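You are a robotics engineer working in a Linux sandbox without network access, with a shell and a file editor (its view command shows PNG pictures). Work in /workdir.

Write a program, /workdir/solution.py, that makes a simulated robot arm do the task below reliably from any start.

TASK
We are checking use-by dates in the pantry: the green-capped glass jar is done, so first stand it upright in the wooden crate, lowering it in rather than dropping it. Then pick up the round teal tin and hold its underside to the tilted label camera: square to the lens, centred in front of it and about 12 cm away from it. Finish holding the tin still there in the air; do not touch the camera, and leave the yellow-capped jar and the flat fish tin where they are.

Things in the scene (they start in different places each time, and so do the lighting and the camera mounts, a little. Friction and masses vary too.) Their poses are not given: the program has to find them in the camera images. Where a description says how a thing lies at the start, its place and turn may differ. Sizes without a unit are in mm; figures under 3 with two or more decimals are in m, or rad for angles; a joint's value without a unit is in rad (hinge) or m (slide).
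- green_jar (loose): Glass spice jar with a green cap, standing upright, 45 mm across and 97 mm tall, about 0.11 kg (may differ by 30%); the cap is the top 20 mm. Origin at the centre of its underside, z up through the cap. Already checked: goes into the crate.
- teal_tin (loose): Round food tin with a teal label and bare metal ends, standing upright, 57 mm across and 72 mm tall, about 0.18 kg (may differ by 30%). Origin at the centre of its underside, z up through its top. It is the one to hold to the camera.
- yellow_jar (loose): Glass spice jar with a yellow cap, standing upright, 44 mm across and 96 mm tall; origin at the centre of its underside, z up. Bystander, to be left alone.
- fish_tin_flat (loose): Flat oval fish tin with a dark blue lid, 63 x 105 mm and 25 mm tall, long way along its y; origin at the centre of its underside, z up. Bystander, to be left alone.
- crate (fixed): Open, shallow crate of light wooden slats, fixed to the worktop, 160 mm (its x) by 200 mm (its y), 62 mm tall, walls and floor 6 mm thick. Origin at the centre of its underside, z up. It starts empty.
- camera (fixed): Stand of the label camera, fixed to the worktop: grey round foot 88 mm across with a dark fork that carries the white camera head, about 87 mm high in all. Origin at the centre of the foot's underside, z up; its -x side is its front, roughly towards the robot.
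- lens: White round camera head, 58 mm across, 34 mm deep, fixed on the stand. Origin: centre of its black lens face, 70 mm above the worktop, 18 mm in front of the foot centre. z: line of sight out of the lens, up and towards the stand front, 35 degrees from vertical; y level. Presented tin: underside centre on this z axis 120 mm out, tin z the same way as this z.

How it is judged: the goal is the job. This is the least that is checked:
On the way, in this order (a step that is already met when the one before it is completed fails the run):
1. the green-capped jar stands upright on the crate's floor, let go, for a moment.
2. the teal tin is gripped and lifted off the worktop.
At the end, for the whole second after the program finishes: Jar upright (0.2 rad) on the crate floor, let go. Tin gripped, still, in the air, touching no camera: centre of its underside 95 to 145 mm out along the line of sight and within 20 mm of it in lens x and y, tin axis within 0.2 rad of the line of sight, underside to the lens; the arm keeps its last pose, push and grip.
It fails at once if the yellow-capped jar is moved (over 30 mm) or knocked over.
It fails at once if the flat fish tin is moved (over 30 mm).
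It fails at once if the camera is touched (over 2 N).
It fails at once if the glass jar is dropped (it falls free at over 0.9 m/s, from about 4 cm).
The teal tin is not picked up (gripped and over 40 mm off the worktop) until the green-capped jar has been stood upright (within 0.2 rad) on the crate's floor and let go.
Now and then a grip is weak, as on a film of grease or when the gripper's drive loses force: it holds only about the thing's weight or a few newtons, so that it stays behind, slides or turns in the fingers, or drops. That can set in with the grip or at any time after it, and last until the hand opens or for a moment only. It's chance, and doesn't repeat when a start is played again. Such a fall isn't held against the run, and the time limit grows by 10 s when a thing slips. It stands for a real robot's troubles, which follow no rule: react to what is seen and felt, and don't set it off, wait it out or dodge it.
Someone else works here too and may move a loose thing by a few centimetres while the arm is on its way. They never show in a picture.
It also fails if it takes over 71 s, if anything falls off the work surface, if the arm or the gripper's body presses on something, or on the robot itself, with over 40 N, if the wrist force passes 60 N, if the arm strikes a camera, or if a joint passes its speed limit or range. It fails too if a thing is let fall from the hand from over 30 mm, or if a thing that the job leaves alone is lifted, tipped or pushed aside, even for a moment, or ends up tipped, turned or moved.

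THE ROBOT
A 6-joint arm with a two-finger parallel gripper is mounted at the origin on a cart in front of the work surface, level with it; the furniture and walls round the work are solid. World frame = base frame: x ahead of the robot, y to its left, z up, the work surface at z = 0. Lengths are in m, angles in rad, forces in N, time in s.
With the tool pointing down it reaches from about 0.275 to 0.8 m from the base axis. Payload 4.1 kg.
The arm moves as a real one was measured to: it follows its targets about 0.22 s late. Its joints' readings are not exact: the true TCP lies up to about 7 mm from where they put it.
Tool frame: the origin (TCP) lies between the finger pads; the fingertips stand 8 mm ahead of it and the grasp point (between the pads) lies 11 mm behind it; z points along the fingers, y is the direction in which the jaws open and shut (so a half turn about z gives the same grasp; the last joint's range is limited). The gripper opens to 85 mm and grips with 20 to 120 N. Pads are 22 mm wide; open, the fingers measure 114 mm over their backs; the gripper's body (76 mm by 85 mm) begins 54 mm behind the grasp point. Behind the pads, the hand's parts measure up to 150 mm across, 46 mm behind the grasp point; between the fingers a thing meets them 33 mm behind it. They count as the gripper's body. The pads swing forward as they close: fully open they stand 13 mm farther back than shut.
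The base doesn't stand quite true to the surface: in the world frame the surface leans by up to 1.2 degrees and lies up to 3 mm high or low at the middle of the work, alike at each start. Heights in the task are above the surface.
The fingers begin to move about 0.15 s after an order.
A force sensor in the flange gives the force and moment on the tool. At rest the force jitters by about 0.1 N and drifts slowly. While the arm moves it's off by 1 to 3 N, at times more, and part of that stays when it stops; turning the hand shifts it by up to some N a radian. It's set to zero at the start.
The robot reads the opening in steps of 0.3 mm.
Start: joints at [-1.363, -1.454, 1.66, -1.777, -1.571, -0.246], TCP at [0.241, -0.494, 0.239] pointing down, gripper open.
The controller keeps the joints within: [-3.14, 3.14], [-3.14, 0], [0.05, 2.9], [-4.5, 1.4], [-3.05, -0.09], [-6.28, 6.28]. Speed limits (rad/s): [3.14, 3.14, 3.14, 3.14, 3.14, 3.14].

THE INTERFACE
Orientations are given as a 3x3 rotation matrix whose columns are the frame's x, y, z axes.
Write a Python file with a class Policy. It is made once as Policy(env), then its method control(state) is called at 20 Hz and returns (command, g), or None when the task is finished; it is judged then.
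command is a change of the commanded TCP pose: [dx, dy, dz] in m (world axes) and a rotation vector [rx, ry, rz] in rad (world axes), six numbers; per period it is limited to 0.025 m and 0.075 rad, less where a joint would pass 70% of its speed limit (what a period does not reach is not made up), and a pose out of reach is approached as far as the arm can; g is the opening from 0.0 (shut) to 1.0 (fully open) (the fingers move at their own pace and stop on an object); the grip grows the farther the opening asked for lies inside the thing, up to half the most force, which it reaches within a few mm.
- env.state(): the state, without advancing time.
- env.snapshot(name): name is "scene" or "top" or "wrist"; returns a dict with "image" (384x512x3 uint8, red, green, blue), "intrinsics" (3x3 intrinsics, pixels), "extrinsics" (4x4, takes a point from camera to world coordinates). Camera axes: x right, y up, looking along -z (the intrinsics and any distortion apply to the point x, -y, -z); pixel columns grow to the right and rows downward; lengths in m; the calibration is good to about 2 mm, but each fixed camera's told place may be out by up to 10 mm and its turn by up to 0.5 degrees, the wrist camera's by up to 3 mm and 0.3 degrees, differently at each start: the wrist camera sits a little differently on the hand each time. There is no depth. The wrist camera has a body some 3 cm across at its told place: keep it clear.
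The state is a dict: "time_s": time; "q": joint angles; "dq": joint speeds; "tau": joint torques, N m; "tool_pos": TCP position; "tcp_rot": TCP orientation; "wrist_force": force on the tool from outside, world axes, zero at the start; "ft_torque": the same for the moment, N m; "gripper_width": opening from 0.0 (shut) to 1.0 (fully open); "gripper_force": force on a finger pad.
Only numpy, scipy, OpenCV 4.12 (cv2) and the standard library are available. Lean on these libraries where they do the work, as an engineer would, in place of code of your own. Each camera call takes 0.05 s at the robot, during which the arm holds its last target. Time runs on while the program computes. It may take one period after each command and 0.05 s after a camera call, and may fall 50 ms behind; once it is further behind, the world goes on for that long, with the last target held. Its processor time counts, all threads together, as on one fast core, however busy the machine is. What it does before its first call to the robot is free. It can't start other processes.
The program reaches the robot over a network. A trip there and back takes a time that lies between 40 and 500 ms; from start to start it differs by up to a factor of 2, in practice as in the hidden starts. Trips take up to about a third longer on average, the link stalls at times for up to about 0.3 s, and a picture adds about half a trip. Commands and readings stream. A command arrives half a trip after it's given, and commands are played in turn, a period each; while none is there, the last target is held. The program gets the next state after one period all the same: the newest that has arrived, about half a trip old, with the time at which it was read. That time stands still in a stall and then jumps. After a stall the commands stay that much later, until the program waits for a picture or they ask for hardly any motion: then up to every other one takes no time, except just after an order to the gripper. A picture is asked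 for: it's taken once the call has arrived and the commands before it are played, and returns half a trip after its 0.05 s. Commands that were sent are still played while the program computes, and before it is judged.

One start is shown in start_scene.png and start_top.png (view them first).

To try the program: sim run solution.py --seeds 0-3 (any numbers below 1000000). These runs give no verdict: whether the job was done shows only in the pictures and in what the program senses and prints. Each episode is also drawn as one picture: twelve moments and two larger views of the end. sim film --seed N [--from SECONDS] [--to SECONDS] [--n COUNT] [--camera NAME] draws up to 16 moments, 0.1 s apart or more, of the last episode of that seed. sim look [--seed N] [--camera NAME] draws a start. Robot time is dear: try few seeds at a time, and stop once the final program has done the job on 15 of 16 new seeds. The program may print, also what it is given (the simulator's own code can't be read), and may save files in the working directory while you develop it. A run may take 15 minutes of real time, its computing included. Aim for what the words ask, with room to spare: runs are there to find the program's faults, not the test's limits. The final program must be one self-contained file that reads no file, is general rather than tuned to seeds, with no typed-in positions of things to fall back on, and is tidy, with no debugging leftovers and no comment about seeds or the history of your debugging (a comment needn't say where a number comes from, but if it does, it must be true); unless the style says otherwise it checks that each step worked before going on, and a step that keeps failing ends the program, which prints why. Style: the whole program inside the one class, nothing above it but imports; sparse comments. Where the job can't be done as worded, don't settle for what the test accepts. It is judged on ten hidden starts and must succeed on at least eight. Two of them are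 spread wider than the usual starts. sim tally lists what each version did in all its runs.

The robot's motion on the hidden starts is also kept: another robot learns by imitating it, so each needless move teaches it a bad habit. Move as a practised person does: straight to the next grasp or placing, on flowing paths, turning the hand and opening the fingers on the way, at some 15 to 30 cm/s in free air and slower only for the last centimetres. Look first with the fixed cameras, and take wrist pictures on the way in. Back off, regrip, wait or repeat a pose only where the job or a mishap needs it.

View /workdir/start_scene.png

View /workdir/start_top.png

```bash
cd /workdir; ls -la; sim --help; sim run --help; sim look --help; sim film --help; nproc; python3 -c "import cv2,scipy,numpy;print(cv2.__version__,scipy.__version__,numpy.__version__)"
```

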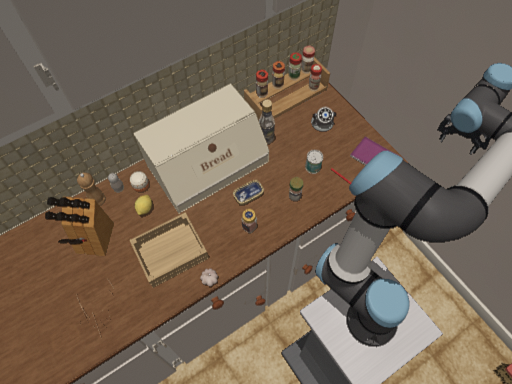

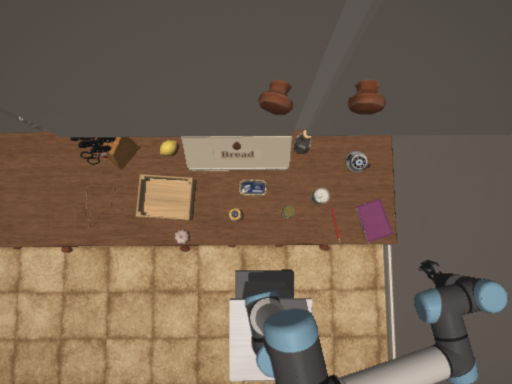

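```text
total 492
drwxr-xr-x  3 agent agent   4096 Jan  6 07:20 .
drwxr-xr-x 23 root  root    4096 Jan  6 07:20 ..
drwxr-xr-x  2 agent agent   4096 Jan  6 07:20 pics
-rw-r--r--  1 agent agent 287246 Jan  1  1970 start_scene.png
-rw-r--r--  1 agent agent 197074 Jan  1  1970 start_top.png
usage: sim [-h] {run,look,film,tally} ...

positional arguments:
  {run,look,film,tally}

options:
  -h, --help            show this help message and exit
usage: sim run [-h] [--seeds SEEDS] [--film] program

positional arguments:
  program

options:
  -h, --help     show this help message and exit
  --seeds SEEDS
  --film
usage: sim look [-h] [--seed SEED] [--camera CAMERA]

options:
  -h, --help       show this help message and exit
  --seed SEED
  --camera CAMERA
usage: sim film [-h] [--seed SEED] [--from START] [--to STOP] [--n N]
                [--camera CAMERA]

options:
  -h, --help       show this help message and exit
  --seed SEED
  --from START
  --to STOP
  --n N
  --camera CAMERA
4
4.12.0 1.16.1 2.3.5
```

```bash
cd /workdir; mkdir -p dev data; cat > dev/grab.py <<'E'
import numpy as np, pickle, os, time
class Policy:
    def __init__(s, env):
        s.env=env
    def control(s, st):
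        d={n:s.env.snapshot(n) for n in ('scene','top','wrist')}
        d['st']=st
        k=len([f for f in os.listdir('/workdir/data') if f.startswith('g')])
        pickle.dump(d,open('/workdir/data/g%03d.pkl'%k,'wb'))
        np.set_printoptions(precision=4,suppress=True)
        if k==0:
            print(st)
            for n in ('scene','top','wrist'):
                print(n,{a:b for a,b in d[n].items() if a!='image'})
        print(k,s.env.state()['time_s'])
        return None
E
time sim run dev/grab.py --seeds 0-1; ls pics data; time sim look --seed 2
```

```text
seed 0: ran (1.79 s)
  peaks (forces smoothed over 0.04 s; joint_speed as a share of its limit): {'wrist_N': 0.02, 'joint_speed': 0.0}
  printed:
    1 0.4583
seed 1: ran (1.72 s)
  peaks (forces smoothed over 0.04 s; joint_speed as a share of its limit): {'wrist_N': 0.02, 'joint_speed': 0.0}
  printed:
    {'time_s': 0.0, 'q': array([-1.3631, -1.4535,  1.66  , -1.7773, -1.5708, -0.2461]), 'dq': array([-0.    ,  0.0005, -0.0012, -0.0007,  0.0019,  0.0013]), 'tau': array([  0.1487, -28.5229, -22.5722,  -2.4992,   0.0094,   0.0099]), 'tool_pos': array([ 0.2411, -0.4943,  0.2393]), 'tcp_rot': array([[ 0.4384, -0.8988, -0.    ],
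           [-0.8988, -0.4384, -0.    ],
           [ 0.    ,  0.    , -1.    ]]), 'wrist_force': array([0., 0., 0.]), 'ft_torque': array([0.014 , 0.0093, 0.0053]), 'gripper_force': 0.0, 'gripper_width': 1.0008196721311475}
    scene {'intrinsics': array([[446.0332,   0.    , 253.5454],
           [  0.    , 446.0332, 191.306 ],
           [  0.    ,   0.    ,   1.    ]]), 'extrinsics': array([[-0.5412,  0.7355, -0.4076, -0.0401],
           [-0.8409, -0.4734,  0.2623,  0.4787],
           [-0.    ,  0.4847,  0.8747,  1.3733],
           [ 0.    ,  0.    ,  0.    ,  1.    ]])}
    top {'intrinsics': array([[357.9681,   0.    , 255.7193],
           [  0.    , 357.9681, 193.719 ],
           [  0.    ,   0.    ,   1.    ]]), 'extrinsics': array([[-0.0191,  0.9966, -0.0804,  0.4156],
           [-0.9998, -0.0182,  0.0127,  0.0873],
           [ 0.0112,  0.0807,  0.9967,  1.3714],
           [ 0.    ,  0.    ,  0.    ,  1.    ]])}
    wrist {'intrinsics': array([[276.1324,   0.    , 253.012 ],
           [  0.    , 276.1324, 201.4815],
           [  0.    ,   0.    ,   1.    ]]), 'extrinsics': array([[-0.8989,  0.4172,  0.1337,  0.2547],
           [-0.4381, -0.856 , -0.2746, -0.5743],
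           [-0.0001, -0.3054,  0.9522,  0.3741],
           [ 0.    ,  0.    ,  0.    ,  1.    ]])}
    0 0.3917
2 run
data:
g000.pkl
g001.pkl

pics:
picture: /workdir/pics/look_1.png

real	0m5.878s
user	0m0.042s
sys	0m0.008s

real	0m2.387s
user	0m0.024s
sys	0m0.004s
```

```bash
cd /workdir; sed -i "s/k=len(.*/k=int(abs(d['top']['extrinsics'][0,3])*1e7)%100000/; s/if k==0/if False/; s/g%03d/g%05d/" dev/grab.py; rm data/*; sim run dev/grab.py --seeds 0-11 | tee dev/g.log | grep -A3 seed | grep -v -e peaks -e printed | paste - - - ; ls pics; cat > dev/show.py <<'E'
import pickle,re,cv2,numpy as np,os
t=open('dev/g.log').read()
for s,k in re.findall(r'seed (\d+):.*?printed:\s+(\d+)',t,re.S):
    os.rename('data/g%05d.pkl'%int(k),'data/s%s.pkl'%s)
for cam in ('scene','top'):
  for j in range(2):
    ims=[pickle.load(open('data/s%d.pkl'%i,'rb'))[cam]['image'][...,::-1] for i in range(j*6,j*6+6)]
    cv2.imwrite('pics/m_%s%d.png'%(cam,j),np.vstack([np.hstack(ims[:3]),np.hstack(ims[3:])]))
E
python3 dev/show.py
```

View /workdir/pics/m_scene0.png

View /workdir/pics/m_top0.png

```text
seed 0: ran (1.79 s)	    7992 0.4583	seed 1: ran (1.72 s)
    56461 0.3917	seed 2: ran (1.77 s)	    53468 0.4417
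seed 3: ran (1.75 s)	    1455 0.4167	seed 4: ran (1.7 s)
    86684 0.375	seed 5: ran (1.76 s)	    42716 0.425
seed 6: ran (1.71 s)	    2739 0.3833	seed 7: ran (1.75 s)
    59657 0.4167	seed 8: ran (1.74 s)	    30647 0.4083
seed 9: ran (1.7 s)	    44058 0.375	seed 10: ran (1.77 s)
    71745 0.4417	seed 11: ran (1.74 s)	    30699 0.4083
look_1.png
```

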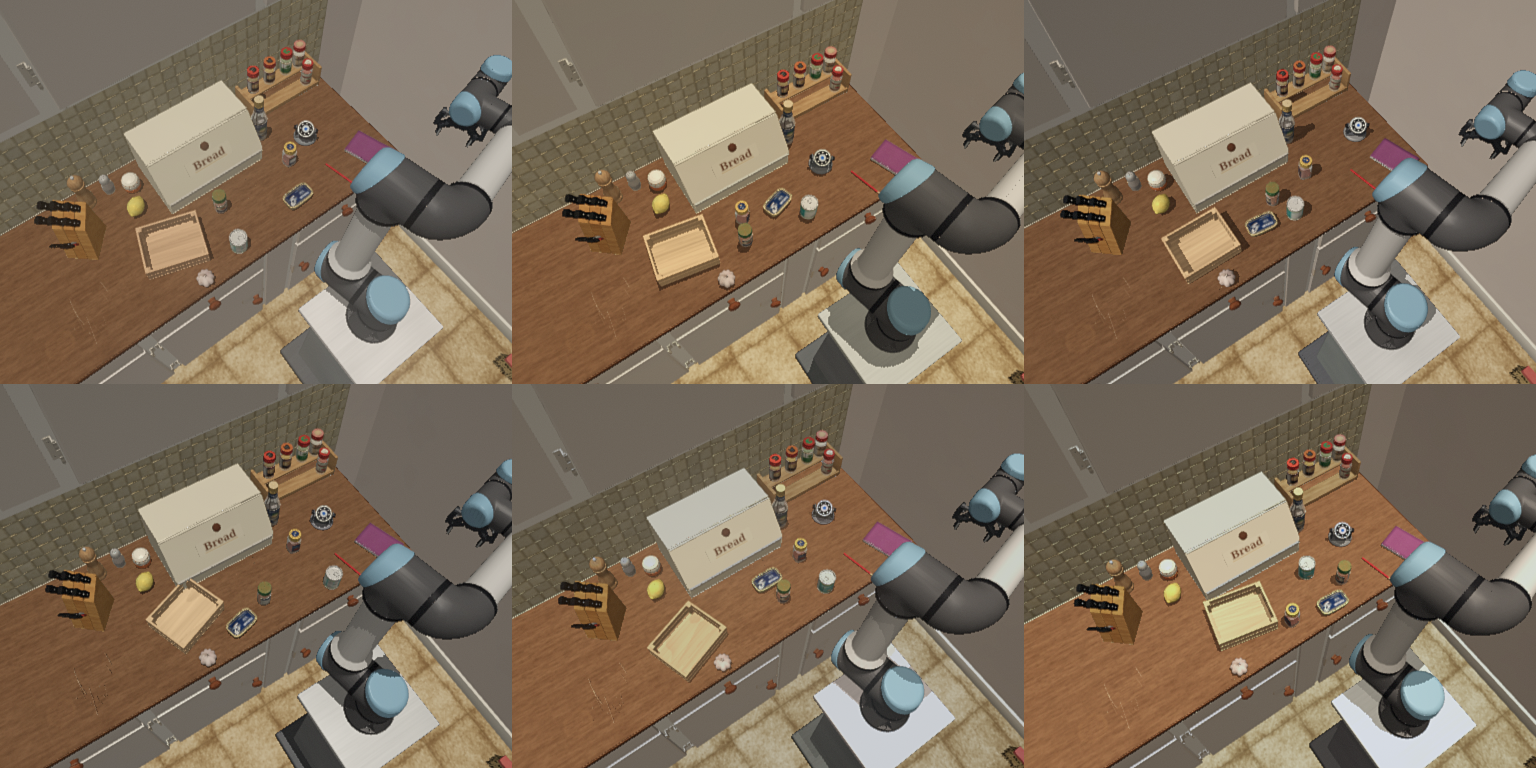

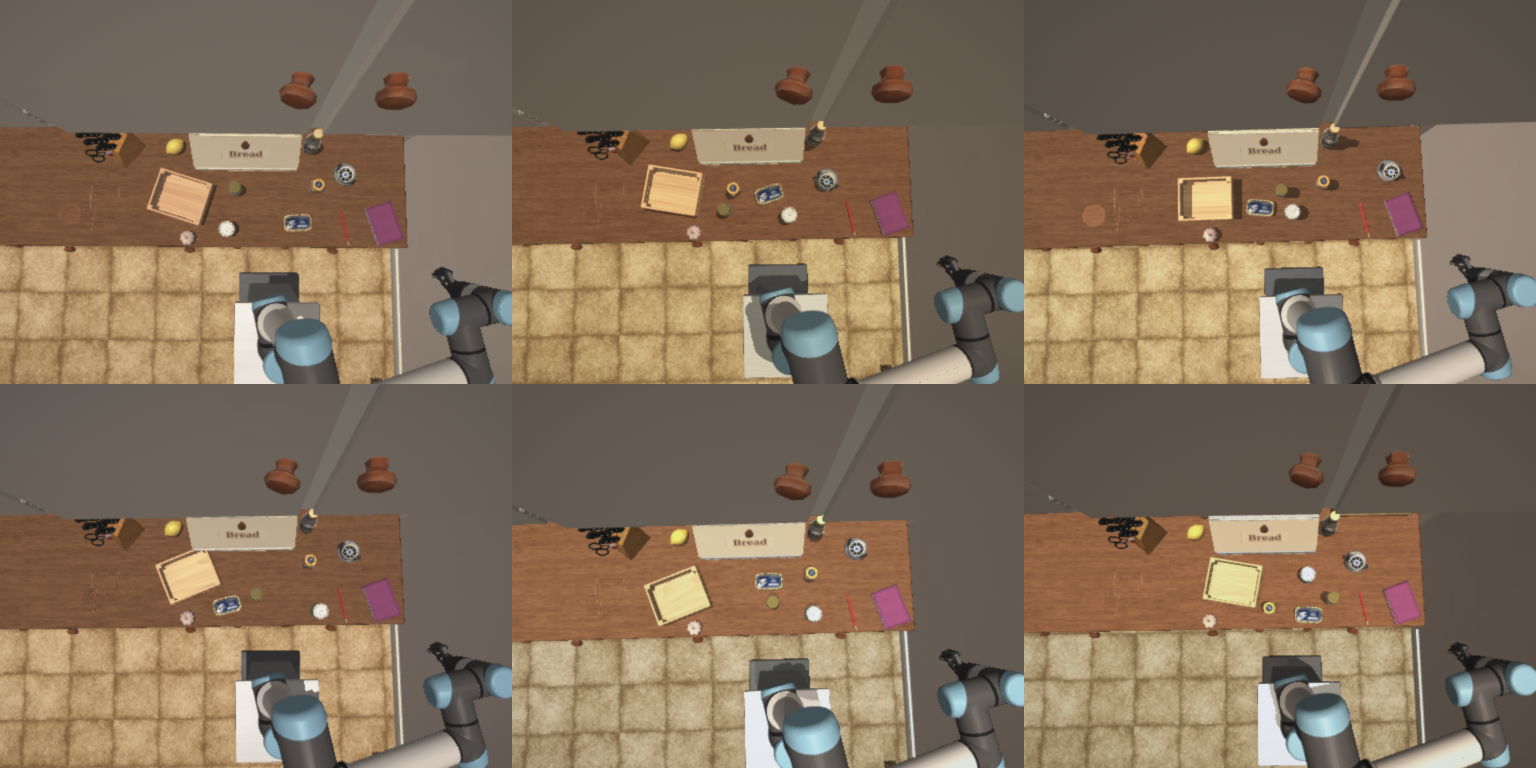

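```bash
cd /workdir; cat > dev/u.py <<'E'
import pickle,cv2,numpy as np
def load(i): return pickle.load(open('/workdir/data/s%d.pkl'%i,'rb'))
def proj(s,P):
    E=s['extrinsics'];K=s['intrinsics']
    c=(np.asarray(P)-E[:3,3])@E[:3,:3]
    return np.stack([K[0,0]*c[...,0]/-c[...,2]+K[0,2],K[1,1]*c[...,1]/c[...,2]+K[1,2]],-1)
def rect(s,z,x=(.25,.85),y=(-.55,.65),r=.001):
    X,Y=np.meshgrid(np.arange(x[1],x[0],-r),np.arange(y[1],y[0],-r),indexing='ij')
    uv=proj(s,np.stack([X,Y,X*0+z],-1)).astype(np.float32)
    return cv2.remap(s['image'],uv[...,0],uv[...,1],cv2.INTER_CUBIC)[...,::-1].copy()
E
cat > dev/r.py <<'E'
from u import *
d=load(0)
ims=[rect(d[c],0) for c in('top','scene')]
for im in ims:
    for x in np.arange(.3,.85,.1): cv2.putText(im,'%.1f'%x,(0,int((.85-x)*1000)),0,.5,(0,255,0)); cv2.line(im,(0,int((.85-x)*1000)),(1200,int((.85-x)*1000)),(0,120,0))
    for y in np.arange(-.5,.65,.1): cv2.putText(im,'%.1f'%y,(int((.65-y)*1000),15),0,.5,(0,255,0)); cv2.line(im,(int((.65-y)*1000),0),(int((.65-y)*1000),600),(0,120,0))
cv2.imwrite('../pics/r.png',np.vstack(ims))
ims=[np.hstack([rect(load(i)[c],0.07,(.3,.72),(-.45,.55),.00125) for c in('top','scene')]) for i in range(6,12)]
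cv2.imwrite('../pics/r2.png',np.vstack(ims))
d=load(0);st=d['st'];T=np.eye(4);T[:3,:3]=st['tcp_rot'];T[:3,3]=st['tool_pos']
np.set_printoptions(precision=4,suppress=True)
for i in range(4):
    d=load(i);print(np.linalg.inv(T)@d['wrist']['extrinsics'],d['wrist']['intrinsics'],d['top']['intrinsics'])
cv2.imwrite('../pics/w.png',d['wrist']['image'][...,::-1])
E
cd dev; python3 r.py
```

View /workdir/pics/r.png

View /workdir/pics/r2.png

View /workdir/pics/w.png

```text
[[-0.0004  0.9522  0.3054  0.0779]
 [ 1.      0.0003  0.0002  0.0228]
 [ 0.0001  0.3054 -0.9522 -0.1348]
 [ 0.      0.      0.      1.    ]] [[276.1324   0.     253.012 ]
 [  0.     276.1324 201.4815]
 [  0.       0.       1.    ]] [[357.9681   0.     255.7193]
 [  0.     357.9681 193.719 ]
 [  0.       0.       1.    ]]
[[-0.0004  0.9522  0.3054  0.0779]
 [ 1.      0.0003  0.0002  0.0228]
 [ 0.0001  0.3054 -0.9522 -0.1348]
 [ 0.      0.      0.      1.    ]] [[276.1324   0.     253.012 ]
 [  0.     276.1324 201.4815]
 [  0.       0.       1.    ]] [[357.9681   0.     255.7193]
 [  0.     357.9681 193.719 ]
 [  0.       0.       1.    ]]
[[-0.0004  0.9522  0.3054  0.0779]
 [ 1.      0.0003  0.0002  0.0228]
 [ 0.0001  0.3054 -0.9522 -0.1348]
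 [ 0.      0.      0.      1.    ]] [[276.1324   0.     253.012 ]
 [  0.     276.1324 201.4815]
 [  0.       0.       1.    ]] [[357.9681   0.     255.7193]
 [  0.     357.9681 193.719 ]
 [  0.       0.       1.    ]]
[[-0.0004  0.9522  0.3054  0.0779]
 [ 1.      0.0003  0.0002  0.0228]
 [ 0.0001  0.3054 -0.9522 -0.1348]
 [ 0.      0.      0.      1.    ]] [[276.1324   0.     253.012 ]
 [  0.     276.1324 201.4815]
 [  0.       0.       1.    ]] [[357.9681   0.     255.7193]
 [  0.     357.9681 193.719 ]
 [  0.       0.       1.    ]]
```

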